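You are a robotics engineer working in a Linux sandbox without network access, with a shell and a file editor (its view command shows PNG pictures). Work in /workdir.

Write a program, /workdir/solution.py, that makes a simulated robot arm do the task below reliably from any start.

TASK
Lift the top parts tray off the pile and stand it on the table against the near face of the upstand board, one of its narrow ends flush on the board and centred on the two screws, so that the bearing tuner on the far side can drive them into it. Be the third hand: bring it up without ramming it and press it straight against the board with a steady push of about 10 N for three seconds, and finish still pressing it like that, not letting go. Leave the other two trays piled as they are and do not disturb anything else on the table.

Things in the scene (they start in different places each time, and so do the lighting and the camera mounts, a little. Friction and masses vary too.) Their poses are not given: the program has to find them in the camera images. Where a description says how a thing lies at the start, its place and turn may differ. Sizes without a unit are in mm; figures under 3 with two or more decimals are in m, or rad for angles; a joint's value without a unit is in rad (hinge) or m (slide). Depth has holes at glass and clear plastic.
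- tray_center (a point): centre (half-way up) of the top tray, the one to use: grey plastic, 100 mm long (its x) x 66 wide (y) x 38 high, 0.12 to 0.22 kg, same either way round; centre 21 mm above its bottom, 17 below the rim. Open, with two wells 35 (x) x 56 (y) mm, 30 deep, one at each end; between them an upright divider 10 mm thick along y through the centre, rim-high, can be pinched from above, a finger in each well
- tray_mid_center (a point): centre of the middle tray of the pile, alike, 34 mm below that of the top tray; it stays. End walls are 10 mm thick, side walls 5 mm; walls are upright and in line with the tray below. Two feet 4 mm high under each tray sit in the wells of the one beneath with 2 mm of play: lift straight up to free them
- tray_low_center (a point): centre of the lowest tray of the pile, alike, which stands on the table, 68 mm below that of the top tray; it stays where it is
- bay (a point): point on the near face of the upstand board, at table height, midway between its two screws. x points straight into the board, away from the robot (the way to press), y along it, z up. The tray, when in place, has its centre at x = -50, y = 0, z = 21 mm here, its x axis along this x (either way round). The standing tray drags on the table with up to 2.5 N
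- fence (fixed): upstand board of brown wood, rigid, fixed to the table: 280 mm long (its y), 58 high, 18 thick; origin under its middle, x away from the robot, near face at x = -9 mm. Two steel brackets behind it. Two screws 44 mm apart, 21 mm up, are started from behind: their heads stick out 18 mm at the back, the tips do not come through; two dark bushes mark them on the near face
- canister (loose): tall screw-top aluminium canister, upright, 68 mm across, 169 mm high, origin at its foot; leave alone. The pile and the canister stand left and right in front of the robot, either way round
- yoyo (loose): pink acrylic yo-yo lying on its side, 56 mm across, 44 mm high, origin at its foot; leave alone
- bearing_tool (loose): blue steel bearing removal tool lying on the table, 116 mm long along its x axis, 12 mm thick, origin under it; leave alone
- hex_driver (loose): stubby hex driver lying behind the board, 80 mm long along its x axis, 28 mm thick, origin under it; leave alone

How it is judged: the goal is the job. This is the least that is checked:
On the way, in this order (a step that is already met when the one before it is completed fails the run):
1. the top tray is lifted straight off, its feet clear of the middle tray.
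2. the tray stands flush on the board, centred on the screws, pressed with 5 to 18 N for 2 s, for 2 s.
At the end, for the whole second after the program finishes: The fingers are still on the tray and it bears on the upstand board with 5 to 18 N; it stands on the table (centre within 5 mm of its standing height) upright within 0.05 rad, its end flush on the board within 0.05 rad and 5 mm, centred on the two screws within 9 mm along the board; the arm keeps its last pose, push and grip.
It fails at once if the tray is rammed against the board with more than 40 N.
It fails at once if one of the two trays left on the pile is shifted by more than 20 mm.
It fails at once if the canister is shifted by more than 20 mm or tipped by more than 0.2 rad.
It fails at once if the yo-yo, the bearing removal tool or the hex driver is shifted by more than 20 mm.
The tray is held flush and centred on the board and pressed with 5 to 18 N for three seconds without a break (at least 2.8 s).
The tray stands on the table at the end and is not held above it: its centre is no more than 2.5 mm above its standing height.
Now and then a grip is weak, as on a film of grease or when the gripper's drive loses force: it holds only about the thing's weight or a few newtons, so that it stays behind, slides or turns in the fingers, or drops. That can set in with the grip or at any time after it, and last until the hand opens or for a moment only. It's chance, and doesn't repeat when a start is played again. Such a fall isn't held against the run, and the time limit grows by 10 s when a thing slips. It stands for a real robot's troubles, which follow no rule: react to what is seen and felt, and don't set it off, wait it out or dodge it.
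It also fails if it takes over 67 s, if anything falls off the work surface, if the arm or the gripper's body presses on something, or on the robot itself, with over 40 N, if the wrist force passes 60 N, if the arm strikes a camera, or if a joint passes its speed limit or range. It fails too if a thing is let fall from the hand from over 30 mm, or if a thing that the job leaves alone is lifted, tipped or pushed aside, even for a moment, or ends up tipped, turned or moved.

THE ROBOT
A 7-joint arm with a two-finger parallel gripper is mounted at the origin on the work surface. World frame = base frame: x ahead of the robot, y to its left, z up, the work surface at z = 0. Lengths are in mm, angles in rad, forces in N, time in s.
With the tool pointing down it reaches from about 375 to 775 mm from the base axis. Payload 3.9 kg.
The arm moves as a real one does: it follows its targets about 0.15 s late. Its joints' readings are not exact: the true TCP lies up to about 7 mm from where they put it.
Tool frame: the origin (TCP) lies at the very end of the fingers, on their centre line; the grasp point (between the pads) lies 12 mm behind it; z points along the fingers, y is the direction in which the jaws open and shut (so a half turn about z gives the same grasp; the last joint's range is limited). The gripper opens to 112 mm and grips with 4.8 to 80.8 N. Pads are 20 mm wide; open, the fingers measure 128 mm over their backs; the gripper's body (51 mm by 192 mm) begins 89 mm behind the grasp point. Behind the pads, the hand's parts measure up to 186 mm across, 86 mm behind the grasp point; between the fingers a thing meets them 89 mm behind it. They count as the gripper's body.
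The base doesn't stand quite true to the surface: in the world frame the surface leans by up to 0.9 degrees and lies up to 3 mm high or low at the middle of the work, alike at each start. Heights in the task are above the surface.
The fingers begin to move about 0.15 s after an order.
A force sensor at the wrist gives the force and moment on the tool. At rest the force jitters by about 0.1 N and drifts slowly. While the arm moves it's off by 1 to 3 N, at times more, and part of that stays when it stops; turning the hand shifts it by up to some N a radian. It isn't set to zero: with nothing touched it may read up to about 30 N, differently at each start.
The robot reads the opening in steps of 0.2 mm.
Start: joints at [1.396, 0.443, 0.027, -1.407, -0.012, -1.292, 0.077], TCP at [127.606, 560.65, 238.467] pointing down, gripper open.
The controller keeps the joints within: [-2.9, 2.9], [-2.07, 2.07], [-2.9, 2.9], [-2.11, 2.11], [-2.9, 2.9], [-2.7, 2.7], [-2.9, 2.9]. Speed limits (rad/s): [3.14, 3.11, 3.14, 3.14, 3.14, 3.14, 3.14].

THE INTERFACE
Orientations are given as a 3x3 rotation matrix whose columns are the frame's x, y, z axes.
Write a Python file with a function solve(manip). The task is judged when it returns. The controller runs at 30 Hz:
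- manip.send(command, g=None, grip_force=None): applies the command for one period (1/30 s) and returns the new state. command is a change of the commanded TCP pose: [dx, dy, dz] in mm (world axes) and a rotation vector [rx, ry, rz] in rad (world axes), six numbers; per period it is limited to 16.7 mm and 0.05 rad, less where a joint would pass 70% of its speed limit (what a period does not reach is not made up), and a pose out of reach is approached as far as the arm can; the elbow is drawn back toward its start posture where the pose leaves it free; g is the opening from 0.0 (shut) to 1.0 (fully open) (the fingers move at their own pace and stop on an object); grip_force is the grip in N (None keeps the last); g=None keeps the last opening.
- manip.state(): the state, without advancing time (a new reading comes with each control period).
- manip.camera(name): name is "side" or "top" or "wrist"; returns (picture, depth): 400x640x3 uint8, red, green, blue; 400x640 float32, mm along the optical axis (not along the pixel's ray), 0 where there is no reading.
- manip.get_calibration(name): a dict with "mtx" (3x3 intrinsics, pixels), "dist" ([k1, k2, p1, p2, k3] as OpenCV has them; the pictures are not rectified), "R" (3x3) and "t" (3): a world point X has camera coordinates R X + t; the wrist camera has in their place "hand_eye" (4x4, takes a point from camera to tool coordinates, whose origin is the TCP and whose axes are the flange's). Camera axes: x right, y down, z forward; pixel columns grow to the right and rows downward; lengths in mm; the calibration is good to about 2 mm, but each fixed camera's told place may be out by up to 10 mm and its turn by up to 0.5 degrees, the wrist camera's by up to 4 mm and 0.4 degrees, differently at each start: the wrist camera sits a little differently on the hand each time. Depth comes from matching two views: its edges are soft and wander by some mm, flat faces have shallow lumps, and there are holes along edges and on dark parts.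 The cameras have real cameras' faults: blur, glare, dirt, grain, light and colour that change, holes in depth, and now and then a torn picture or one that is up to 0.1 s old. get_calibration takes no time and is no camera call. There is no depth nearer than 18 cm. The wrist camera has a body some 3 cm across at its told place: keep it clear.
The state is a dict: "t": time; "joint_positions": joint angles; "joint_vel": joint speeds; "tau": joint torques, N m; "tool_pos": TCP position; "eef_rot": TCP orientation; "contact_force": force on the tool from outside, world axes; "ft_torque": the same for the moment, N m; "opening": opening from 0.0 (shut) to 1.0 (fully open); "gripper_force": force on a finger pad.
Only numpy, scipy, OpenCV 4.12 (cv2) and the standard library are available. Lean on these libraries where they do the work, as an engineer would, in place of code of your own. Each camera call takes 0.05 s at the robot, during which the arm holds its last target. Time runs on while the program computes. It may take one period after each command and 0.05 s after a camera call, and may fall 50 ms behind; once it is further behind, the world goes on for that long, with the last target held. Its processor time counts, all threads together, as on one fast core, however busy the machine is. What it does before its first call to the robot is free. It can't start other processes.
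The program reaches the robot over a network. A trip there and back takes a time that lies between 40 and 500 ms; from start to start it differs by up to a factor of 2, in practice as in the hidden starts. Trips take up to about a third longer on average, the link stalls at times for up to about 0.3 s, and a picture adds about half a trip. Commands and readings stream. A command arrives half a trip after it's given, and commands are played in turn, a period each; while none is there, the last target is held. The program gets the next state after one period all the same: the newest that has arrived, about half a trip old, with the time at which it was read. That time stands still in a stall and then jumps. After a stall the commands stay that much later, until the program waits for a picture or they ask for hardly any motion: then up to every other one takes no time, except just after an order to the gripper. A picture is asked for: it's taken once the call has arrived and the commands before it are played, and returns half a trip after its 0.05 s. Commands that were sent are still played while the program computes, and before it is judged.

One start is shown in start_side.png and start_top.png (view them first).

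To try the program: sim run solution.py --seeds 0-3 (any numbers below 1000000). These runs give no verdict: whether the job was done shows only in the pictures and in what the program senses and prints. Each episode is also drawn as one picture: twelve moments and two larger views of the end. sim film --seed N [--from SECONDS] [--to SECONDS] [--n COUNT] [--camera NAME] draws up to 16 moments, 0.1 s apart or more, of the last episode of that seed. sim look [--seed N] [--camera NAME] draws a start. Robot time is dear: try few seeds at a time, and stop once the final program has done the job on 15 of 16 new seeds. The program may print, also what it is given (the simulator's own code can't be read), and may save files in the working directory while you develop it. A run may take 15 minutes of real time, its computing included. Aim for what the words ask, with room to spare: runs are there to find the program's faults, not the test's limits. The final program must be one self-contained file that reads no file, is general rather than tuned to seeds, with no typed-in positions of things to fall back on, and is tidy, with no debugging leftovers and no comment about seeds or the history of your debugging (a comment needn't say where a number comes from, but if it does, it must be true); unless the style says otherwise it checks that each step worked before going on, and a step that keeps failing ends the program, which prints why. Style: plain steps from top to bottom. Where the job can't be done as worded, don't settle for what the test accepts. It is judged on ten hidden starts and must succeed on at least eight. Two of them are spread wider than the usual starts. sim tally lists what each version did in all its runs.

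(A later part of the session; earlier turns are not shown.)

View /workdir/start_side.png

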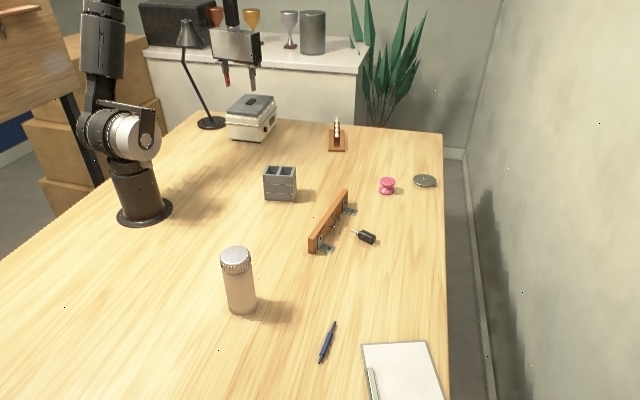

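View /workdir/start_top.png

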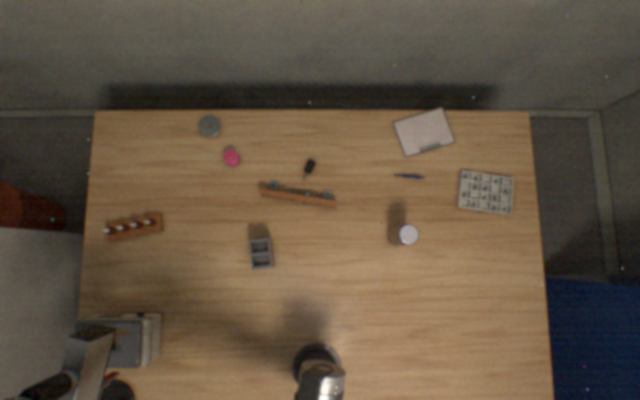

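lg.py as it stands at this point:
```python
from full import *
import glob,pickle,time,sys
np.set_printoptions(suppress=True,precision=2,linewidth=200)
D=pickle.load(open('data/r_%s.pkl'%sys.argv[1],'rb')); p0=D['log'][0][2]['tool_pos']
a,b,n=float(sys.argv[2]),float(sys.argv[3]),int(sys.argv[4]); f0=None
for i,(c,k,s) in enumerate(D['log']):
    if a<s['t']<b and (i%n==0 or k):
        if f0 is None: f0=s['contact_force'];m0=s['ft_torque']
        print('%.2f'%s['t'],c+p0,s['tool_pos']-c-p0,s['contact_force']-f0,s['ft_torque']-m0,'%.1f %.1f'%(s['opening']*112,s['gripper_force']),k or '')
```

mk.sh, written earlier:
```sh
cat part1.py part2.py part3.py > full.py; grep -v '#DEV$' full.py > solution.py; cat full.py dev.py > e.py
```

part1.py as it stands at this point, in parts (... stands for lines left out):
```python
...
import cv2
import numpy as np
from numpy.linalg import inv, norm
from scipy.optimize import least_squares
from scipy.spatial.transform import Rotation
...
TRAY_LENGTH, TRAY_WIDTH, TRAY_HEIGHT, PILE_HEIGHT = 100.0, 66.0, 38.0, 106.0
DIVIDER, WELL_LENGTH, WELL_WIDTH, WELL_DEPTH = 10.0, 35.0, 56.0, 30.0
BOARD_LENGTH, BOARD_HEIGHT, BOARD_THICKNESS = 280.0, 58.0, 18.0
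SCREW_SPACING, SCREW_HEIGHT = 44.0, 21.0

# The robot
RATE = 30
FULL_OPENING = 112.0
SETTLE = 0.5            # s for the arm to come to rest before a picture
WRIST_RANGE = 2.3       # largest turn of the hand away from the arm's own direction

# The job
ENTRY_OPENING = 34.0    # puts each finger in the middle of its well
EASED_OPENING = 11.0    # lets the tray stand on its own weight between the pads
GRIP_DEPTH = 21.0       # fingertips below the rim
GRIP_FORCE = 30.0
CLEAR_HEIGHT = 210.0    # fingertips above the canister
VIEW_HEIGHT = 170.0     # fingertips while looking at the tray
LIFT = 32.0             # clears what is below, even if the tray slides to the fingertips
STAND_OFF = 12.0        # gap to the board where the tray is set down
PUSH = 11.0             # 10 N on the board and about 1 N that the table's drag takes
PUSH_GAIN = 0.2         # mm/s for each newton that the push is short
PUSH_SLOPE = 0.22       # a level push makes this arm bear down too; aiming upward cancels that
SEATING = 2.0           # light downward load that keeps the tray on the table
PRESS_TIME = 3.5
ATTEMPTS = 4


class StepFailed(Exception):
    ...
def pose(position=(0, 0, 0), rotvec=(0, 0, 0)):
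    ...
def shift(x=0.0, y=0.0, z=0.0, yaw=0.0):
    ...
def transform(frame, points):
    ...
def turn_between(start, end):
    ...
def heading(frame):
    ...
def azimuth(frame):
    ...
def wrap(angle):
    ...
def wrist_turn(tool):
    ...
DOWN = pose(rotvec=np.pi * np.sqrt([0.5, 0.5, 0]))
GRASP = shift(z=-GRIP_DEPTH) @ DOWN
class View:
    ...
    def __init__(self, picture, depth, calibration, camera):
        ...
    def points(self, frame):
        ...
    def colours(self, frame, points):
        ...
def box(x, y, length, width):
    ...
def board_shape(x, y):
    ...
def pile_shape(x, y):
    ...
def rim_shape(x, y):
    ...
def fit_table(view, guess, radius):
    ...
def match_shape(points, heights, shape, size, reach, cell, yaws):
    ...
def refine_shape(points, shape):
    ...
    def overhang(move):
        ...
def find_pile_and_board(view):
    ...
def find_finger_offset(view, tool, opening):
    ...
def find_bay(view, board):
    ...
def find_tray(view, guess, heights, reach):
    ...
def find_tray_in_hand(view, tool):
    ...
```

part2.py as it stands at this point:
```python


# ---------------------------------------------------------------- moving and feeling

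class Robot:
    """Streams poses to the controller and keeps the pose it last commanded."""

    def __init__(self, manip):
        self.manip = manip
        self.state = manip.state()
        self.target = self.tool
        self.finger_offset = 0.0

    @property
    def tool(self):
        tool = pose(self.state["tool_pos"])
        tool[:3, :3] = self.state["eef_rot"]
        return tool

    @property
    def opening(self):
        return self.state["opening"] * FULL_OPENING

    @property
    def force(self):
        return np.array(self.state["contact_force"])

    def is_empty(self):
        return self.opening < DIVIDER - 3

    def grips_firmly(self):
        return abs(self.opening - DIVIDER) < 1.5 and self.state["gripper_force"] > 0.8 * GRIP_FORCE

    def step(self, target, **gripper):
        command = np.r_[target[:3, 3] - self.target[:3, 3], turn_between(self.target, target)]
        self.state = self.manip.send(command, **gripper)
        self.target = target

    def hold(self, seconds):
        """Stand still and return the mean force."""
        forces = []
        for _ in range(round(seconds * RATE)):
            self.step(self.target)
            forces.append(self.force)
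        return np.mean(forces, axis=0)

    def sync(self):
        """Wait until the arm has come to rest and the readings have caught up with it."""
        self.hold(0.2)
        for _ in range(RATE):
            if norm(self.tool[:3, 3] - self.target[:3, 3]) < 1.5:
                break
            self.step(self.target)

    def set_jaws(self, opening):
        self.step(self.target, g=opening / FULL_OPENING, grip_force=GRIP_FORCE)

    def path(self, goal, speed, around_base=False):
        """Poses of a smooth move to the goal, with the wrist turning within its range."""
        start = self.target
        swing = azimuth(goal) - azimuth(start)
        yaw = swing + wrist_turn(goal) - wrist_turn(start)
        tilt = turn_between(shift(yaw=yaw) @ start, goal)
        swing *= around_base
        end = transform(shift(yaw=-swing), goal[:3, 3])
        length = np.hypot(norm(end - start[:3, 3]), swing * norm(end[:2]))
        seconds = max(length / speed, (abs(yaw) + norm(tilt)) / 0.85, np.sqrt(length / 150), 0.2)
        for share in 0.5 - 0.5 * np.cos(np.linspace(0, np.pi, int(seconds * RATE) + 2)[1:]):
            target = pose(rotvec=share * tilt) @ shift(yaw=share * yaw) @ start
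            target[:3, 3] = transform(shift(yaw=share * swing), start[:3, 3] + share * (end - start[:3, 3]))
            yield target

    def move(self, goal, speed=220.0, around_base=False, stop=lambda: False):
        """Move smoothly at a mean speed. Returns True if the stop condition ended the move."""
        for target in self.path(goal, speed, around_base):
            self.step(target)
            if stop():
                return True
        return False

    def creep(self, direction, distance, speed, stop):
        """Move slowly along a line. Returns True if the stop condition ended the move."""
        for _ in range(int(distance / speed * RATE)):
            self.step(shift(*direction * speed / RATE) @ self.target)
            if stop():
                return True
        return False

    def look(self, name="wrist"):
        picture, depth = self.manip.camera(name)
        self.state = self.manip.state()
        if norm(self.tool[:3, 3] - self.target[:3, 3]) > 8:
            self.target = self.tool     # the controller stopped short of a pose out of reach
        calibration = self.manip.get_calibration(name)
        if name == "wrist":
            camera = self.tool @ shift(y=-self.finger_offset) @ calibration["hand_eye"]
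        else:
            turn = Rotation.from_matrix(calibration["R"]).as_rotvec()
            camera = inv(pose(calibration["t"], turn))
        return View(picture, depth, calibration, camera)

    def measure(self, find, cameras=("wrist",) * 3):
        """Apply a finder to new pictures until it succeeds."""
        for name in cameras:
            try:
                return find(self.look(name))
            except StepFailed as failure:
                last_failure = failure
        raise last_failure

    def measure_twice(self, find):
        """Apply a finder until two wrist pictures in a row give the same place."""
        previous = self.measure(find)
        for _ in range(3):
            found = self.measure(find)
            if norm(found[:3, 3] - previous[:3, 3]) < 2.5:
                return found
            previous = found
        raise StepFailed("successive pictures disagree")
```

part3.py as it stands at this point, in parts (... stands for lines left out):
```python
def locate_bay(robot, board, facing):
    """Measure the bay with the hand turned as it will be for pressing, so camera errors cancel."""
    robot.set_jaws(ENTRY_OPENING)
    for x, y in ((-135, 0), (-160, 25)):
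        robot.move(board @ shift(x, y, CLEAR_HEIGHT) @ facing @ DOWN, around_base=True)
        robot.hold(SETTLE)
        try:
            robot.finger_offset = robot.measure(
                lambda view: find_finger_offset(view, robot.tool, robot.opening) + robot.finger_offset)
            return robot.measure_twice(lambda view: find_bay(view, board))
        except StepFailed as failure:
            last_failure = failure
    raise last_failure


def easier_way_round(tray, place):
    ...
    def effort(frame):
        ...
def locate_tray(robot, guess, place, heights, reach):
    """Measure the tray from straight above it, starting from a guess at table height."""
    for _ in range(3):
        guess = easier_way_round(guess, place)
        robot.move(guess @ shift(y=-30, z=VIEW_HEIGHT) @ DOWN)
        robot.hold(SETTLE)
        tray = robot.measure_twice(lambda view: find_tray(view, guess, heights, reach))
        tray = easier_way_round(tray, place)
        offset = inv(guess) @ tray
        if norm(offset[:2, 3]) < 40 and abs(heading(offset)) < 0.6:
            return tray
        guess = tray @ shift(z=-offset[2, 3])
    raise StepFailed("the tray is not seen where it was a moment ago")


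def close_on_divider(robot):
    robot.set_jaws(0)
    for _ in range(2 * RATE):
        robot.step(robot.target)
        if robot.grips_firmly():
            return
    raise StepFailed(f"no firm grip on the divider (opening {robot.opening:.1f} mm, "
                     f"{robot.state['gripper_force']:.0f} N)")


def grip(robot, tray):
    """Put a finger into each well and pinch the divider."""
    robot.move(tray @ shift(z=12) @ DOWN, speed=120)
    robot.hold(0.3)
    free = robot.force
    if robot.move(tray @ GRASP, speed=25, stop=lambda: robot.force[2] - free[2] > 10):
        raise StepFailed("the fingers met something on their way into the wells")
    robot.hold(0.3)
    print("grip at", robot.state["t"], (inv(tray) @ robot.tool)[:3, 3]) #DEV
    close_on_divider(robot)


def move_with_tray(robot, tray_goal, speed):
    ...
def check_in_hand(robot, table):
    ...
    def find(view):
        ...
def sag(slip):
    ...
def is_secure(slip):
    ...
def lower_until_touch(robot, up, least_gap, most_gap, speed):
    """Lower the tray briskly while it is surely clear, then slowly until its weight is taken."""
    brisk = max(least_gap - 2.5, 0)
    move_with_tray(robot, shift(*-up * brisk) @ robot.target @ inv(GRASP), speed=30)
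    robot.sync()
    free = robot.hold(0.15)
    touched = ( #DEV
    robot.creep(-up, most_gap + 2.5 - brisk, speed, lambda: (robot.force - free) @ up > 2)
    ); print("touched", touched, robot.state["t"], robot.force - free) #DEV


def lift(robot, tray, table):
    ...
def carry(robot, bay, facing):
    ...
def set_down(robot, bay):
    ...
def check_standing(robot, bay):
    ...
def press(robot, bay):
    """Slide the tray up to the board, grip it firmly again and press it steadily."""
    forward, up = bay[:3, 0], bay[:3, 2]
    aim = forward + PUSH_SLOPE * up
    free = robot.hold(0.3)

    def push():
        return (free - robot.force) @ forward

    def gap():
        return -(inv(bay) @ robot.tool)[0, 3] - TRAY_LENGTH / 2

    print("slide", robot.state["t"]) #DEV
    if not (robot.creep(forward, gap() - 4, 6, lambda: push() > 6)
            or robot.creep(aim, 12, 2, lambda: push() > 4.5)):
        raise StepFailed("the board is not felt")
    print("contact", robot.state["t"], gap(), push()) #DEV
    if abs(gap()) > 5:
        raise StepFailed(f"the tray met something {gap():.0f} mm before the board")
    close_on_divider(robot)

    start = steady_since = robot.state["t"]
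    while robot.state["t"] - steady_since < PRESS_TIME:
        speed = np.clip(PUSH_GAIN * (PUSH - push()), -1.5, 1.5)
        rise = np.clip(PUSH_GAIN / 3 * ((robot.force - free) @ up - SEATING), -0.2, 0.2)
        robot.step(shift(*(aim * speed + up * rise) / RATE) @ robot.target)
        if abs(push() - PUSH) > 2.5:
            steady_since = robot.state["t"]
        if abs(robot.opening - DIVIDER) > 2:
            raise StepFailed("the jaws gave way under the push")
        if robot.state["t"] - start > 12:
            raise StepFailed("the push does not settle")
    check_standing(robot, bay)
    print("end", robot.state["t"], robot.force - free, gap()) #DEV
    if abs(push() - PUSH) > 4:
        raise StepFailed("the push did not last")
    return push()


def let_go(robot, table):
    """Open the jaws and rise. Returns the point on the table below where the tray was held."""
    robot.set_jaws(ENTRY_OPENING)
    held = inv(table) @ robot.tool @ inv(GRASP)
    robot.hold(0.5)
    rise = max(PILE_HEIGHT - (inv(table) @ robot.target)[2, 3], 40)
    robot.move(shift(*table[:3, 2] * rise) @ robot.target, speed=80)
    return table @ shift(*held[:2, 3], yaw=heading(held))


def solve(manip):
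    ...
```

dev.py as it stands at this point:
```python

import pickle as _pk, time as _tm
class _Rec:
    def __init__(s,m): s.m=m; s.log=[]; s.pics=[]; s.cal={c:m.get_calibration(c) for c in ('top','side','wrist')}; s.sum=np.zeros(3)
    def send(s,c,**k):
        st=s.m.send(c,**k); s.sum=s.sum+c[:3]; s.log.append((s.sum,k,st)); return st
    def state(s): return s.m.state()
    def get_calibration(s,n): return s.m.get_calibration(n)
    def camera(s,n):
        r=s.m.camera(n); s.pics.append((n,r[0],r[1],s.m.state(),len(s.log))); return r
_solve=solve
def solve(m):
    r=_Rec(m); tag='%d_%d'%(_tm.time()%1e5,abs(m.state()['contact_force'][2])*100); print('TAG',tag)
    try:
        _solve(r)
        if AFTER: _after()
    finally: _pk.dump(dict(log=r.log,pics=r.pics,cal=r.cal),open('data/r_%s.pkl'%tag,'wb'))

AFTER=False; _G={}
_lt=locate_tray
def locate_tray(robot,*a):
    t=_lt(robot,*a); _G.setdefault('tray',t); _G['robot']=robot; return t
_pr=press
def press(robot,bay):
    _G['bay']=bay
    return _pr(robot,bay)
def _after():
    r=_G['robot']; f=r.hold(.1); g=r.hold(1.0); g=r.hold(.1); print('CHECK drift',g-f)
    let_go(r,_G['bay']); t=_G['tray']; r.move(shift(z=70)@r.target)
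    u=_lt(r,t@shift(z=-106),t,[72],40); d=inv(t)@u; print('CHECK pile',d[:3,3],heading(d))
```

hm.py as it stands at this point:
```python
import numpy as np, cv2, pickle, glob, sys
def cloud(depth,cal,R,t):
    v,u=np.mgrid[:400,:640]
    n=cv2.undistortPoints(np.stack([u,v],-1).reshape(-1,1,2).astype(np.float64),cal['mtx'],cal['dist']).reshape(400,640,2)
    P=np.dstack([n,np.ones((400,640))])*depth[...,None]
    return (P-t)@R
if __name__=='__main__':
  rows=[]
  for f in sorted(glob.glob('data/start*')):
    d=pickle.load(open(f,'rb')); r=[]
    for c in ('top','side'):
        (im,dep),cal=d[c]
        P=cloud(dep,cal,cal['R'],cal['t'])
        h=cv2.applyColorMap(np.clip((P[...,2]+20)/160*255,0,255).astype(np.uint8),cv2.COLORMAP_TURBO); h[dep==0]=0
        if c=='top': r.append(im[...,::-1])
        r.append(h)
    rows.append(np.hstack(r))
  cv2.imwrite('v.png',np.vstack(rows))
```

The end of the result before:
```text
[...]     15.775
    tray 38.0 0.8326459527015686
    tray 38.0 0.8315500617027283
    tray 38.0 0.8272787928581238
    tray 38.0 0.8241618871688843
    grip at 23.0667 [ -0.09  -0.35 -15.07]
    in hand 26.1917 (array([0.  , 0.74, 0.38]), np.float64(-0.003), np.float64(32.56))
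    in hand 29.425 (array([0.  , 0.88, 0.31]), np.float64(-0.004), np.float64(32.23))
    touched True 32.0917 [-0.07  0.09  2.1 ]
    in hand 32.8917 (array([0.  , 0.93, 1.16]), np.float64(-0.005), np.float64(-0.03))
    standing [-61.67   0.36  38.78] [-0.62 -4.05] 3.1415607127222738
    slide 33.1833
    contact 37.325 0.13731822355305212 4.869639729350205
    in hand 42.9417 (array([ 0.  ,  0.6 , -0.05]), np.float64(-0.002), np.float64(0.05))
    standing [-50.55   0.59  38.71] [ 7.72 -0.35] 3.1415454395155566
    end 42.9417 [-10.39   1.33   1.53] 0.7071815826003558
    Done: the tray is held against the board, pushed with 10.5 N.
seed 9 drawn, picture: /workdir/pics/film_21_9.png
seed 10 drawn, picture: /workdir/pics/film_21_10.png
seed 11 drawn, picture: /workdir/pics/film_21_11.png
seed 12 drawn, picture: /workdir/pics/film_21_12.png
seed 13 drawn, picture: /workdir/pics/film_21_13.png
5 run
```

```bash
cd /workdir; python3 lg.py 14574_515 32.5 43 4; python3 - <<'E'
import pickle,numpy as np
np.set_printoptions(suppress=True,precision=3,linewidth=200)
D=pickle.load(open('data/r_14574_515.pkl','rb'))
for c,k,s in D['log'][::8]:
    if s['t']>33: print(round(s['t'],2),s['joint_positions'],s['tau'].round(1))
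E
```

View /workdir/pics/film_21_12.png

```text
32.52 [470.46 -55.62  11.76] [-0.41  0.45  0.5 ] [0. 0. 0.] [0. 0. 0.] 11.0 0.3 
32.65 [470.72 -55.68  11.83] [-0.41  0.45  0.5 ] [ 0.29 -0.11  0.32] [-0.02  0.01 -0.  ] 11.0 0.3 
32.78 [470.98 -55.74  11.89] [-0.41  0.45  0.5 ] [ 0.24 -0.1   0.36] [-0.02 -0.   -0.01] 11.0 0.3 
32.91 [471.24 -55.81  11.96] [-0.43  0.45  0.5 ] [0.22 0.12 0.23] [-0.01  0.   -0.01] 11.0 0.3 
33.05 [471.5  -55.87  12.02] [-0.41  0.45  0.5 ] [0.11 0.1  0.39] [-0.01  0.01 -0.  ] 11.0 0.3 
33.18 [471.76 -55.93  12.09] [-0.41  0.45  0.5 ] [0.05 0.24 0.2 ] [-0.02 -0.   -0.01] 11.0 0.3 
33.32 [472.01 -55.99  12.15] [-0.41  0.45  0.5 ] [0.2  0.04 0.19] [-0.02  0.   -0.  ] 11.0 0.3 
33.45 [472.27 -56.05  12.22] [-0.41  0.45  0.5 ] [0.11 0.12 0.18] [-0.03 -0.01 -0.02] 11.0 0.3 
33.58 [472.53 -56.11  12.28] [-0.41  0.45  0.5 ] [ 0.26 -0.02  0.14] [-0.01  0.01 -0.  ] 11.0 0.3 
33.72 [472.79 -56.17  12.34] [-0.41  0.45  0.5 ] [ 0.28 -0.15  0.3 ] [-0.01  0.01 -0.01] 11.0 0.3 
33.85 [473.05 -56.23  12.41] [-0.62  0.51  0.44] [-0.12  0.28 -0.03] [ 0.05  0.08 -0.02] 11.0 0.5 
33.98 [473.3  -56.29  12.47] [-0.81  0.59  0.37] [-0.56  0.54 -0.13] [ 0.1   0.21 -0.  ] 11.0 0.8 
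34.12 [473.56 -56.36  12.54] [-1.05  0.65  0.31] [-1.64  0.69 -0.4 ] [ 0.18  0.38 -0.01] 11.0 1.2 
34.24 [473.82 -56.42  12.6 ] [-1.29  0.71  0.24] [-2.42  1.14 -0.58] [ 0.27  0.58 -0.03] 11.0 1.7 
34.38 [474.08 -56.48  12.67] [-1.54  0.77  0.17] [-3.61  1.64 -0.9 ] [ 0.38  0.84 -0.02] 11.0 2.3 
34.42 [474.08 -56.48  12.67] [-1.53  0.77  0.17] [-4.26  1.79 -1.25] [ 0.41  0.92 -0.05] 11.0 2.5 {'g': 0.0, 'grip_force': 30.0}
34.52 [474.08 -56.48  12.67] [-1.53  0.76  0.17] [-4.59  1.92 -1.4 ] [ 0.44  1.05 -0.04] 11.0 2.8 
34.65 [474.08 -56.48  12.67] [-1.53  0.76  0.17] [-4.79  2.22 -1.12] [ 0.49  1.12 -0.04] 11.0 3.0 
34.78 [474.13 -56.49  12.68] [-2.12  0.92  0.12] [-5.94  2.8   2.7 ] [ 0.54  1.3  -0.07] 9.8 30.0 
34.92 [474.21 -56.51  12.71] [-2.19  0.93  0.07] [-7.37  3.75  7.91] [ 0.79  1.59 -0.08] 9.8 30.0 
35.05 [474.27 -56.52  12.75] [-2.26  0.95  0.02] [-7.47  4.57 11.95] [ 0.92  1.58 -0.09] 9.8 30.0 
35.18 [474.32 -56.53  12.79] [-2.31  0.96 -0.02] [-7.98  4.39 11.09] [ 0.89  1.7  -0.09] 9.8 30.0 
35.32 [474.36 -56.54  12.83] [-2.35  0.97 -0.06] [-8.43  4.62 13.26] [ 0.97  1.78 -0.07] 9.8 30.0 
35.45 [474.39 -56.55  12.86] [-2.39  0.98 -0.1 ] [-8.76  4.9  15.17] [ 1.03  1.83 -0.1 ] 9.8 30.0 
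35.58 [474.41 -56.56  12.9 ] [-2.41  0.99 -0.14] [-9.1   5.38 17.23] [ 1.09  1.89 -0.08] 9.8 30.0 
35.72 [474.42 -56.56  12.93] [-2.43  0.99 -0.17] [-9.48  5.69 19.52] [ 1.15  1.94 -0.1 ] 9.8 30.0 
35.85 [474.42 -56.56  12.95] [-2.43  0.99 -0.21] [-9.8   5.94 21.77] [ 1.22  2.   -0.09] 9.8 30.0 
35.98 [474.41 -56.56  12.98] [-2.43  0.99 -0.24] [-10.14   6.14  24.23] [ 1.29  2.07 -0.1 ] 9.8 30.0 
36.11 [474.4  -56.55  13.  ] [-2.42  0.99 -0.27] [-10.64   6.25  26.4 ] [ 1.35  2.13 -0.08] 9.8 30.0 
36.25 [474.37 -56.55  13.02] [-2.39  0.98 -0.3 ] [-10.76   6.72  29.2 ] [ 1.44  2.18 -0.1 ] 9.8 30.0 
36.38 [474.33 -56.54  13.04] [-2.36  0.97 -0.32] [-11.27   6.97  31.89] [ 1.52  2.26 -0.09] 9.8 30.0 
36.52 [474.29 -56.53  13.05] [-2.32  0.96 -0.35] [-11.42   7.51  34.68] [ 1.56  2.31 -0.1 ] 9.8 30.0 
36.65 [474.24 -56.52  13.07] [-2.27  0.95 -0.37] [-12.05   7.73  37.62] [ 1.66  2.39 -0.08] 9.8 30.0 
36.78 [474.17 -56.5   13.08] [-2.21  0.94 -0.39] [-12.18   7.94  40.44] [ 1.72  2.43 -0.09] 9.8 30.0 
36.92 [474.1  -56.49  13.09] [-2.15  0.92 -0.41] [-12.4    7.99  42.56] [ 1.78  2.49 -0.09] 9.8 30.0 
37.05 [474.02 -56.47  13.09] [-2.06  0.9  -0.43] [-12.72   8.52  45.26] [ 1.83  2.54 -0.09] 9.8 30.0 
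37.18 [473.92 -56.44  13.1 ] [-1.97  0.87 -0.45] [-13.58   8.72  47.97] [ 1.92  2.75 -0.11] 9.8 30.0 
37.32 [473.84 -56.42  13.1 ] [-1.88  0.86 -0.44] [-13.43   7.91  41.93] [ 1.72  2.73 -0.1 ] 9.8 30.0 
37.45 [473.73 -56.4   13.1 ] [-1.78  0.83 -0.45] [-14.12   8.37  45.27] [ 1.81  2.87 -0.1 ] 9.8 30.0 
37.58 [473.63 -56.37  13.1 ] [-1.67  0.81 -0.43] [-13.76   7.53  38.72] [ 1.63  2.81 -0.11] 9.8 30.0 
37.72 [473.51 -56.35  13.1 ] [-1.55  0.79 -0.44] [-15.19   8.05  43.18] [ 1.78  3.11 -0.1 ] 9.8 30.0 
37.85 [473.38 -56.32  13.09] [-1.42  0.76 -0.41] [-14.24   6.85  35.73] [ 1.51  2.92 -0.1 ] 9.8 30.0 
37.98 [473.25 -56.29  13.09] [-1.28  0.72 -0.42] [-15.49   7.61  39.88] [ 1.65  3.18 -0.09] 9.8 30.0 
38.11 [473.09 -56.25  13.08] [-1.12  0.69 -0.39] [-15.69   6.81  34.24] [ 1.51  3.2  -0.1 ] 9.8 30.0 
38.24 [472.93 -56.21  13.06] [-0.96  0.65 -0.38] [-16.93   7.44  37.14] [ 1.57  3.45 -0.09] 9.8 30.0 
38.38 [472.75 -56.17  13.04] [-0.78  0.61 -0.37] [-16.92   7.47  38.88] [ 1.58  3.47 -0.09] 9.8 30.0 
38.52 [472.62 -56.14  13.04] [-0.66  0.59 -0.34] [-12.91   5.81  30.62] [ 1.27  2.62 -0.1 ] 9.8 30.0 
38.65 [472.56 -56.12  13.05] [-0.6   0.57 -0.35] [-11.3    5.25  28.48] [ 1.14  2.23 -0.11] 9.8 30.0 
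38.78 [472.54 -56.12  13.07] [-0.58  0.57 -0.37] [-9.97  4.99 27.16] [ 1.06  1.99 -0.11] 9.8 30.0 
38.92 [472.54 -56.12  13.1 ] [-0.59  0.57 -0.4 ] [-9.71  4.65 26.2 ] [ 1.01  1.87 -0.09] 9.8 30.0 
39.05 [472.56 -56.12  13.13] [-0.6   0.57 -0.42] [-9.28  4.64 25.85] [ 1.    1.79 -0.11] 9.8 30.0 
39.18 [472.58 -56.13  13.16] [-0.63  0.58 -0.46] [-9.05  4.5  25.15] [ 0.98  1.76 -0.1 ] 9.8 30.0 
39.31 [472.6  -56.13  13.2 ] [-0.65  0.59 -0.49] [-9.17  4.75 25.11] [ 0.98  1.74 -0.1 ] 9.8 30.0 
39.43 [472.63 -56.14  13.23] [-0.68  0.59 -0.52] [-9.23  4.69 25.  ] [ 0.99  1.76 -0.11] 9.8 30.0 
39.58 [472.65 -56.14  13.26] [-0.7   0.6  -0.55] [-9.11  4.71 24.63] [ 0.99  1.77 -0.1 ] 9.8 30.0 
39.72 [472.66 -56.15  13.29] [-0.71  0.6  -0.58] [-9.39  4.58 24.59] [ 0.99  1.77 -0.1 ] 9.8 30.0 
39.85 [472.68 -56.15  13.32] [-0.73  0.61 -0.61] [-9.38  4.53 24.34] [ 0.99  1.77 -0.11] 9.8 30.0 
39.98 [472.7  -56.16  13.35] [-0.75  0.61 -0.64] [-9.27  4.6  23.95] [ 0.98  1.78 -0.1 ] 9.8 30.0 
40.12 [472.72 -56.16  13.39] [-0.77  0.62 -0.67] [-9.36  4.62 23.82] [ 0.98  1.77 -0.1 ] 9.8 30.0 
40.25 [472.73 -56.17  13.42] [-0.78  0.62 -0.7 ] [-9.29  4.54 23.42] [ 0.98  1.78 -0.12] 9.8 30.0 
40.38 [472.75 -56.17  13.45] [-0.8   0.63 -0.73] [-9.44  4.64 23.07] [ 0.97  1.77 -0.12] 9.8 30.0 
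40.51 [472.77 -56.17  13.48] [-0.82  0.63 -0.76] [-9.3   4.77 22.76] [ 0.96  1.78 -0.1 ] 9.8 30.0 
40.65 [472.78 -56.18  13.51] [-0.83  0.63 -0.79] [-9.42  4.56 22.54] [ 0.95  1.78 -0.1 ] 9.8 30.0 
40.77 [472.8  -56.18  13.54] [-0.85  0.64 -0.82] [-9.31  4.6  22.13] [ 0.97  1.77 -0.12] 9.8 30.0 
40.91 [472.82 -56.19  13.57] [-0.87  0.64 -0.85] [-9.33  4.68 22.1 ] [ 0.96  1.78 -0.13] 9.8 30.0 
41.04 [472.83 -56.19  13.6 ] [-0.88  0.65 -0.88] [-9.23  4.25 21.77] [ 0.96  1.78 -0.11] 9.8 30.0 
41.18 [472.85 -56.2   13.63] [-0.9   0.65 -0.92] [-9.02  4.33 21.34] [ 0.95  1.78 -0.11] 9.8 30.0 
41.31 [472.87 -56.2   13.67] [-0.92  0.66 -0.95] [-9.25  4.33 21.18] [ 0.94  1.77 -0.1 ] 9.8 30.0 
41.44 [472.89 -56.21  13.7 ] [-0.94  0.66 -0.97] [-9.2   4.57 20.91] [ 0.95  1.78 -0.09] 9.8 30.0 
41.58 [472.91 -56.21  13.73] [-0.95  0.67 -1.01] [-9.47  4.48 20.54] [ 0.97  1.78 -0.1 ] 9.8 30.0 
41.72 [472.92 -56.21  13.76] [-0.97  0.67 -1.04] [-9.13  4.46 20.23] [ 0.95  1.78 -0.1 ] 9.8 30.0 
41.85 [472.94 -56.22  13.79] [-0.99  0.68 -1.07] [-9.34  4.56 20.01] [ 0.95  1.78 -0.11] 9.8 30.0 
41.98 [472.95 -56.22  13.82] [-1.    0.68 -1.1 ] [-9.06  4.62 19.98] [ 0.95  1.78 -0.08] 9.8 30.0 
42.12 [472.96 -56.22  13.84] [-1.01  0.69 -1.11] [-9.44  4.6  19.52] [ 0.96  1.77 -0.1 ] 9.8 30.0 
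42.25 [472.96 -56.22  13.84] [-1.01  0.68 -1.11] [-9.39  4.53 19.28] [ 0.95  1.78 -0.11] 9.8 30.0 
42.38 [472.96 -56.22  13.84] [-1.01  0.68 -1.11] [-9.24  4.55 19.36] [ 0.94  1.77 -0.09] 9.8 30.0 
42.52 [472.96 -56.22  13.84] [-1.01  0.68 -1.11] [-9.19  4.4  19.07] [ 0.94  1.76 -0.1 ] 9.8 30.0 
33.18 [ 0.081  0.574 -0.16  -1.934  0.155 -0.622 -1.518] [ -9.7 -17.1   2.8  14.   -2.4  -1.1   0.5]
33.45 [ 0.08   0.574 -0.158 -1.933  0.154 -0.622 -1.516] [ -9.7 -17.1   2.8  14.   -2.4  -1.2   0.5]
33.72 [ 0.079  0.574 -0.157 -1.932  0.152 -0.623 -1.515] [ -9.7 -17.1   2.8  14.   -2.4  -1.1   0.5]
33.98 [ 0.077  0.574 -0.155 -1.931  0.151 -0.625 -1.514] [ -9.9 -17.6   2.6  14.8  -2.5  -0.9   0.5]
34.24 [ 0.076  0.575 -0.154 -1.93   0.149 -0.626 -1.513] [-10.1 -18.2   2.3  16.1  -2.7  -0.3   0.5]
34.52 [ 0.075  0.575 -0.152 -1.929  0.148 -0.628 -1.511] [-10.4 -18.9   2.1  17.7  -2.9   0.4   0.5]
34.78 [ 0.073  0.575 -0.151 -1.929  0.147 -0.63  -1.51 ] [-10.4 -19.8   2.4  17.6  -3.3   1.2   0.4]
35.05 [ 0.073  0.575 -0.149 -1.929  0.145 -0.631 -1.509] [-11.2 -20.8   2.5  17.4  -3.1   1.4   0.4]
35.32 [ 0.072  0.575 -0.148 -1.929  0.144 -0.631 -1.508] [-11.2 -22.    2.6  16.8  -3.1   1.6   0.4]
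35.58 [ 0.071  0.575 -0.147 -1.928  0.143 -0.632 -1.507] [-11.5 -23.3   2.7  16.3  -3.1   1.8   0.4]
35.85 [ 0.07   0.575 -0.146 -1.928  0.141 -0.633 -1.505] [-11.7 -24.6   2.9  15.7  -3.1   2.1   0.4]
36.11 [ 0.069  0.575 -0.145 -1.928  0.14  -0.633 -1.504] [-12.  -26.    3.1  15.   -3.1   2.3   0.4]
36.38 [ 0.068  0.574 -0.144 -1.928  0.139 -0.634 -1.503] [-12.2 -27.6   3.3  14.2  -3.1   2.5   0.4]
36.65 [ 0.068  0.574 -0.142 -1.928  0.138 -0.634 -1.502] [-12.5 -29.1   3.6  13.3  -3.1   2.7   0.4]
36.92 [ 0.067  0.574 -0.142 -1.928  0.137 -0.635 -1.501] [-12.7 -30.8   3.8  12.3  -3.1   2.9   0.4]
37.18 [ 0.066  0.574 -0.141 -1.928  0.136 -0.635 -1.5  ] [-13.  -32.5   4.1  11.2  -3.1   3.2   0.4]
37.45 [ 0.066  0.574 -0.14  -1.928  0.135 -0.635 -1.499] [-12.8 -33.6   4.1   9.9  -3.1   3.5   0.4]
37.72 [ 0.065  0.574 -0.139 -1.928  0.134 -0.635 -1.498] [-12.5 -34.7   4.1   8.5  -3.    3.6   0.4]
37.98 [ 0.064  0.574 -0.138 -1.928  0.133 -0.635 -1.498] [-12.2 -35.8   4.1   7.   -3.    3.8   0.4]
38.24 [ 0.064  0.574 -0.137 -1.928  0.132 -0.636 -1.497] [-12.  -37.1   4.1   5.3  -3.    4.    0.4]
38.52 [ 0.063  0.573 -0.136 -1.928  0.131 -0.635 -1.496] [-11.5 -37.8   4.    4.1  -2.9   4.3   0.4]
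38.78 [ 0.063  0.573 -0.135 -1.929  0.13  -0.635 -1.495] [-11.3 -38.6   3.9   3.1  -2.8   4.5   0.4]
39.05 [ 0.062  0.573 -0.135 -1.929  0.129 -0.635 -1.495] [-11.2 -39.    3.8   2.8  -2.8   4.6   0.4]
39.31 [ 0.061  0.573 -0.134 -1.929  0.129 -0.635 -1.494] [-11.1 -39.3   3.8   2.8  -2.8   4.6   0.4]
39.58 [ 0.061  0.573 -0.133 -1.929  0.128 -0.635 -1.493] [-11.1 -39.5   3.7   3.   -2.8   4.5   0.4]
39.85 [ 0.06   0.572 -0.132 -1.929  0.127 -0.635 -1.493] [-11.1 -39.8   3.7   3.1  -2.8   4.5   0.4]
40.12 [ 0.06   0.572 -0.131 -1.929  0.127 -0.635 -1.492] [-11.1 -40.1   3.6   3.3  -2.8   4.4   0.4]
40.38 [ 0.059  0.572 -0.131 -1.93   0.126 -0.635 -1.491] [-11.1 -40.3   3.6   3.4  -2.8   4.4   0.4]
40.65 [ 0.059  0.572 -0.13  -1.93   0.125 -0.635 -1.491] [-11.1 -40.6   3.6   3.5  -2.9   4.3   0.4]
40.91 [ 0.058  0.572 -0.129 -1.93   0.124 -0.635 -1.49 ] [-11.1 -40.8   3.5   3.6  -2.9   4.3   0.4]
41.18 [ 0.058  0.572 -0.129 -1.93   0.124 -0.635 -1.49 ] [-11.1 -41.1   3.5   3.7  -2.9   4.2   0.4]
41.44 [ 0.057  0.571 -0.128 -1.93   0.123 -0.635 -1.489] [-11.1 -41.3   3.5   3.9  -2.9   4.2   0.4]
41.72 [ 0.057  0.571 -0.127 -1.93   0.123 -0.635 -1.488] [-11.1 -41.6   3.5   4.   -2.9   4.1   0.4]
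41.98 [ 0.056  0.571 -0.127 -1.93   0.122 -0.635 -1.488] [-11.1 -41.9   3.4   4.1  -2.9   4.1   0.4]
42.25 [ 0.056  0.571 -0.126 -1.931  0.121 -0.635 -1.487] [-11.1 -42.1   3.4   4.2  -2.9   4.1   0.4]
42.52 [ 0.055  0.571 -0.125 -1.931  0.121 -0.635 -1.487] [-11.1 -42.2   3.4   4.2  -2.9   4.1   0.4]
```

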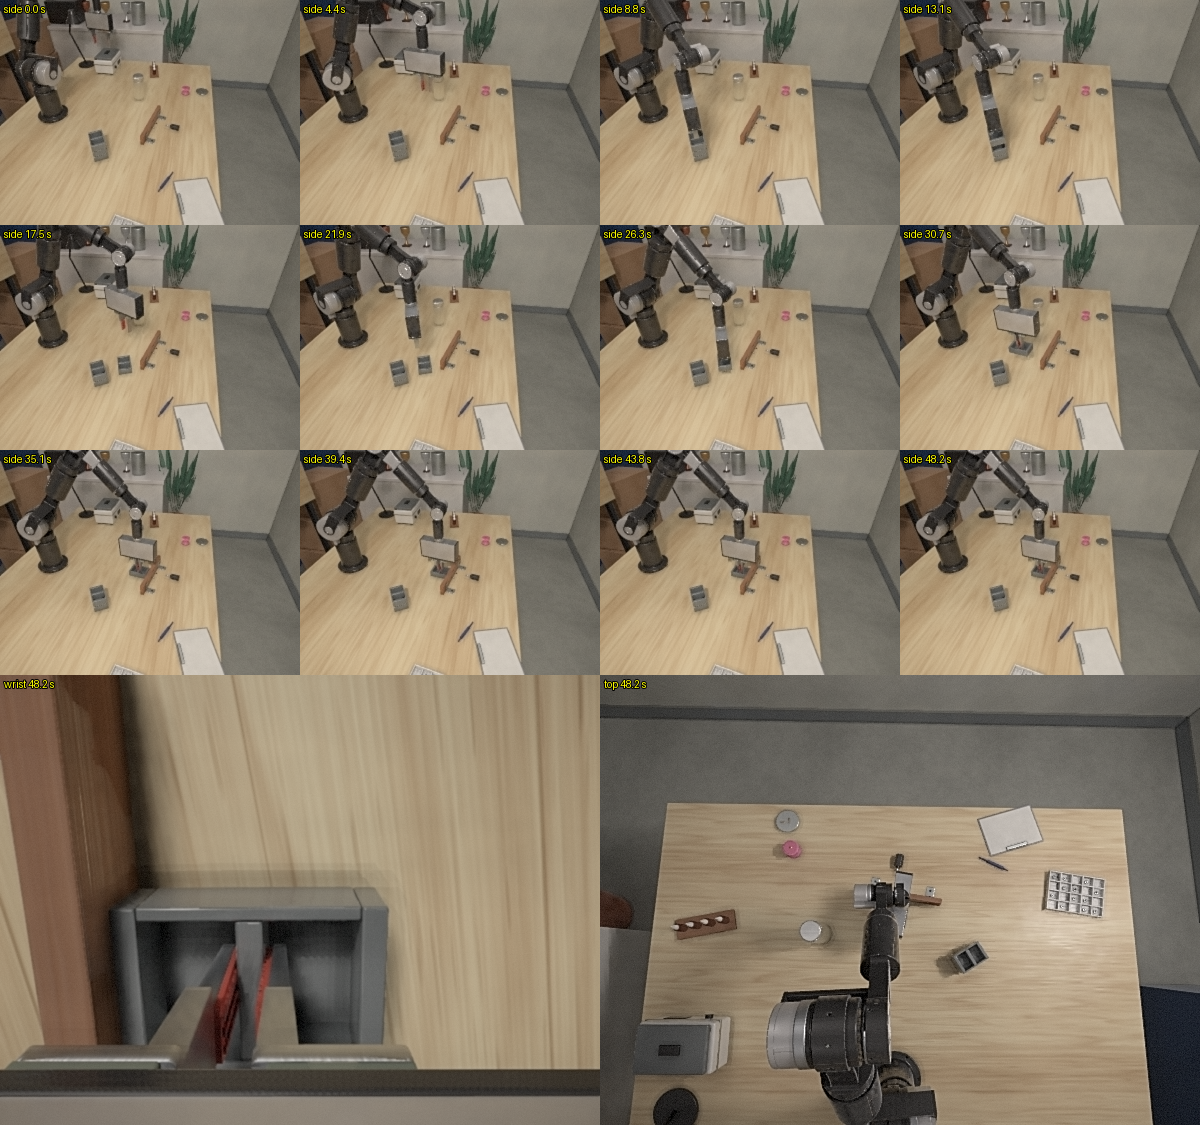

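```bash
cd /workdir; python3 - <<'E'
def sub(s,a,b,n=1):
    assert s.count(a)==n,(a,s.count(a)); return s.replace(a,b)
def between(s,a,b,new):
    i=s.index(a); j=s.index(b,i); return s[:i]+new+s[j:]
s=open('part1.py').read()
s=sub(s,"SETTLE = 0.5            # s for the arm to come to rest before a picture","SETTLE = 0.3            # s for the arm to come to rest")
s=sub(s,"PUSH_GAIN = 0.2         # mm/s for each newton","PUSH_GAIN = 0.07        # mm of correction for each newton")
open('part1.py','w').write(s)
s=open('part2.py').read()
s=between(s,"    def hold(","    def set_jaws",'''    def wait(self, seconds=0.0):
        """Let the commands sent so far play out, then stand still for a while.

        Every command, even one of no motion, lets the elbow drift, which wedges a held thing
        against whatever it touches. A camera call passes time without that.
        """
        start = None
        while start is None or self.state["t"] - start < seconds:
            self.manip.camera("side")
            self.state = self.manip.state()
            start = self.state["t"] if start is None else start

''')
open('part2.py','w').write(s)
s=open('part3.py').read()
s=s.replace("robot.hold(SETTLE)","robot.wait(SETTLE)")
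s=sub(s,'''    for _ in range(2 * RATE):
        robot.step(robot.target)
        if robot.grips_firmly():
            return
    raise StepFailed(f"no firm grip on the divider (opening {robot.opening:.1f} mm, "
                     f"{robot.state['gripper_force']:.0f} N)")
''','''    deadline = robot.state["t"] + 2
    while not robot.grips_firmly():
        if robot.state["t"] > deadline:
            raise StepFailed(f"no firm grip on the divider (opening {robot.opening:.1f} mm, "
                             f"{robot.state['gripper_force']:.0f} N)")
        robot.wait()
''')
s=sub(s,"    robot.hold(0.3)\n    free = robot.force","    robot.wait(SETTLE)\n    free = robot.force")
s=sub(s,"    robot.hold(0.3)\n    print","    robot.wait(SETTLE / 2)\n    print")
s=sub(s,"    robot.sync()\n    free = robot.hold(0.15)","    robot.wait(SETTLE)\n    free = robot.force")
s=sub(s,"    free = robot.hold(0.3)","    free = robot.force")
s=sub(s,"robot.hold(0.5)","robot.wait(SETTLE)")
s=between(s,"        speed = np.clip(PUSH_GAIN","        if abs(push() - PUSH) > 2.5",'''        short, excess = PUSH - push(), load() - SEATING
        if abs(short) > 0.5 or abs(excess) > 3:
            correction = aim * np.clip(short, -5, 5) + up * np.clip(excess, -5, 5) / 5
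            robot.step(shift(*PUSH_GAIN * correction) @ robot.target)
        robot.wait()
        print("  p %.2f %.1f %.1f" % (robot.state["t"], push(), load())) #DEV
''')
s=sub(s,'''        if robot.state["t"] - start > 12''','''        if load() > 20:
            raise StepFailed("the tray is wedged against the table")
        if robot.state["t"] - start > 12''')
s=sub(s,'''    def gap():''','''    def load():
        return (robot.force - free) @ up

    def gap():''')
open('part3.py','w').write(s)
s=open('dev.py').read()
s=sub(s,"r=s.m.camera(n); s.pics","r=s.m.camera(n); s.log.append((s.sum,{},s.m.state()))\n        if n=='side': return r\n        s.pics")
s=s.replace("f=r.hold(.1); g=r.hold(1.0); g=r.hold(.1);","f=r.force; r.wait(1.); g=r.force;")
open('dev.py','w').write(s)
E
cat > f.py <<'E'
import sys,re
out=[];p=[]
for l in sys.stdin:
    l=l.rstrip()
    if 'inhand n' in l or 'drawn' in l: continue
    if l.strip().startswith('p '): a=l.split(); p.append(a[2]+'/'+a[3]); continue
    if p: print('    push/load',' '.join(p)); p=[]
    print(l.replace('np.float64','').replace('array',''))
E
sh mk.sh; time sim run e.py --seeds 11,8,14,15 | python3 f.py
python3 - <<'E'
import pickle,cv2
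D=pickle.load(open('data/r_14575_284.pkl','rb')); cv2.imwrite('v.png',cv2.resize(D['pics'][2][1][...,::-1],None,fx=2,fy=2))
E
```

View /workdir/v.png

```text
seed 11: ran (34.69 s, 0.31 s of it while the program computed)
  peaks (forces smoothed over 0.04 s; joint_speed as a share of its limit): {'wrist_N': 16.85, 'joint_speed': 0.27}
  printed:
    TAG 14716_515
    coarse 0.7223874926567078 0.8933696150779724
    bushes 0.867134690284729 1.5 7.0
    bushes 0.8644901514053345 1.5 7.5
    bay [521.12 -68.85  -2.88] -0.23189629848006996 pile [-290.79  443.92    6.21] off 1.054427934330954
    tray 106.0 0.7908908128738403
    tray 106.0 0.7845737338066101
    grip at 11.0583 [  0.25   0.08 -20.38]
    in hand 14.2417 (([ 0.  , -0.52, -0.68]), (-0.004), (100.01))
    in hand 19.625 (([-0.  , -0.53, -0.66]), (-0.004), (33.11))
    touched True 22.4417 [0.54 0.25 2.25]
    in hand 23.4333 (([-0.  , -0.44, -0.32]), (-0.001), (0.06))
    standing [-61.84   0.35  36.98] [-0.28 -0.39] -0.00013753125031291624
    slide 23.4333
    contact 27.7 -0.07755307441101422 4.561349130896809
    push/load 7.6/0.7 8.4/-1.7 8.5/-1.9 9.0/-1.6 9.2/-1.5 9.9/-1.0 10.2/-0.6 10.6/0.5 10.5/0.9 10.6/0.7 10.4/1.0 10.6/1.0 10.6/1.0 10.5/0.8 10.6/1.0 10.6/0.9
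    in hand 33.275 (([-0.  ,  0.12, -1.3 ]), (-0.011), (0.12))
    standing [-50.32   1.04  36.93] [7.67 9.08] -0.0005657825732719863
    end 33.275 [-9.87  3.7   0.75] 0.473677102117108
    Done: the tray is held against the board, pushed with 10.4 N.
seed 8: ran (34.11 s, 0.37 s of it while the program computed)
  peaks (forces smoothed over 0.04 s; joint_speed as a share of its limit): {'wrist_N': 11.16, 'joint_speed': 0.32}
  printed:
    TAG 14716_725
    coarse 0.6865619421005249 0.8033440113067627
    bushes 0.8786621689796448 1.0 1.5
    bushes 0.881885826587677 1.0 1.5
    bay [554.29  40.61  -0.95] 0.14412955214920414 pile [ 29.6  338.64  -3.25] off -1.4955336565693012
    tray 106.0 0.762170135974884
    tray 106.0 0.7536666989326477
    grip at 10.925 [ -0.06   1.09 -20.32]
    in hand 14.0667 (([-0.  , -1.96, -0.62]), (-0.0), (100.19))
    in hand 18.8917 (([-0.  , -1.87, -0.55]), (0.001), (32.77))
    touched True 21.7667 [-0.38  0.15  2.89]
    in hand 22.7667 (([-0. , -1.5,  0. ]), (0.003), (0.09))
    standing [-62.01   0.62  37.33] [ 0.09 -4.09] -0.0001341593983463132
    slide 22.7667
    contact 27.0 -0.17656187618160857 4.815260993950684
    push/load 6.0/-0.6 8.0/-0.4 9.0/1.7 9.2/1.7 9.7/1.8 9.7/1.7 10.5/2.2 10.4/2.9 10.6/3.2 10.6/3.3 10.7/3.5 10.6/3.3 10.8/3.3 10.8/3.3 10.7/3.3 10.6/3.6
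    in hand 32.6667 (([-0.  , -1.3 , -0.91]), (-0.005), (0.2))
    standing [-50.22   0.81  37.48] [8.34 3.4 ] -7.437306810487749e-05
    end 32.6667 [-10.86  -0.61   3.15] 0.3843142709902736
    Done: the tray is held against the board, pushed with 10.8 N.
seed 14: ran (36.04 s, 0.42 s of it while the program computed)
  peaks (forces smoothed over 0.04 s; joint_speed as a share of its limit): {'wrist_N': 11.39, 'joint_speed': 0.54}
  printed:
    TAG 14717_231
    coarse 0.8387991189956665 0.8641361594200134
    bushes 0.7855461239814758 1.5 -3.0
    bushes 0.7601667046546936 1.5 -3.5
    bay [603.83 -94.74   0.03] 0.18191723210738547 pile [-132.43  517.24    0.89] off 0.8482892890151572
    tray 106.0 0.7704675793647766
    tray 106.0 0.7476388216018677
    grip at 11.8833 [ -0.38   0.22 -20.32]
    in hand 14.8833 (([-0.  , -1.58, -0.73]), (0.0), (99.74))
    in hand 20.3917 (([-0.  , -1.49, -0.77]), (0.004), (32.67))
    touched True 22.9583 [-0.26  0.54  2.38]
    in hand 23.8583 (([-0.  , -1.29, -0.76]), (-0.002), (0.02))
    standing [-61.89   0.49  37.3 ] [0.14 0.34] -6.510667652033983e-05
    slide 23.8583
    contact 29.1167 -2.1246394333984426 4.560818414924971
    push/load 7.7/-0.3 7.9/-1.5 8.6/1.5 9.0/1.7 9.2/1.7 9.5/2.0 9.6/1.9 9.7/2.0 10.0/1.9 10.0/2.1 10.1/2.1 10.3/2.0 10.4/2.0 10.4/2.0 10.8/2.0 10.4/1.9
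    in hand 34.6 (([-0.  , -1.24, -2.07]), (-0.005), (0.22))
    standing [-48.26   0.53  37.39] [8.67 1.87] -0.0005731769984525629
    end 34.6 [-10.58  -0.93   1.83] -1.5797406941833287
    Done: the tray is held against the board, pushed with 10.5 N.
seed 15: ran (30.15 s, 0.31 s of it while the program computed)
  peaks (forces smoothed over 0.04 s; joint_speed as a share of its limit): {'wrist_N': 20.48, 'joint_speed': 0.42}
  printed:
    TAG 14717_385
    coarse 0.8231219053268433 0.8197031617164612
    bushes 0.799930214881897 1.5 4.5
    bushes 0.8089889287948608 1.0 4.5
    bay [568.34  81.21   0.83] -0.2281930346792625 pile [-160.55  146.27    3.32] off -3.8317227912699607
    tray 106.0 0.764642596244812
    tray 106.0 0.7894357442855835
    grip at 9.2333 [ -0.13   0.35 -20.31]
    in hand 12.0917 (([-0.  , -1.13, -0.56]), (-0.005), (99.98))
    in hand 14.9833 (([-0.  , -0.96, -0.55]), (-0.004), (32.59))
    touched True 17.5667 [-0.48 -0.23  2.47]
    in hand 18.375 (([ 0.  , -1.19, -0.13]), (-0.004), (0.11))
    standing [-62.11  -0.03  37.74] [0.22 2.69] 0.00011056395394682932
    slide 18.375
    contact 23.375 -1.8077213826047114 5.067395056309411
    push/load 7.4/-0.2 7.4/-1.1 9.9/2.2 10.4/1.6 10.4/1.6 10.5/1.7 10.4/1.8 10.6/1.8 10.5/1.7 10.8/2.0 10.8/2.1 10.9/2.2 11.0/2.3 10.8/2.2 10.9/2.1 11.0/2.1 10.9/2.1 11.0/2.1 11.0/2.2
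    in hand 28.7333 (([-0.  , -1.52, -1.53]), (-0.005), (0.19))
    standing [-48.58  -0.32  37.74] [6.51 5.59] 0.0003757584640642101
    end 28.7333 [-10.12   5.29   2.02] -1.2902051633676592
    Done: the tray is held against the board, pushed with 11.0 N.
4 run

real	0m52.746s
user	0m0.041s
sys	0m0.011s
```

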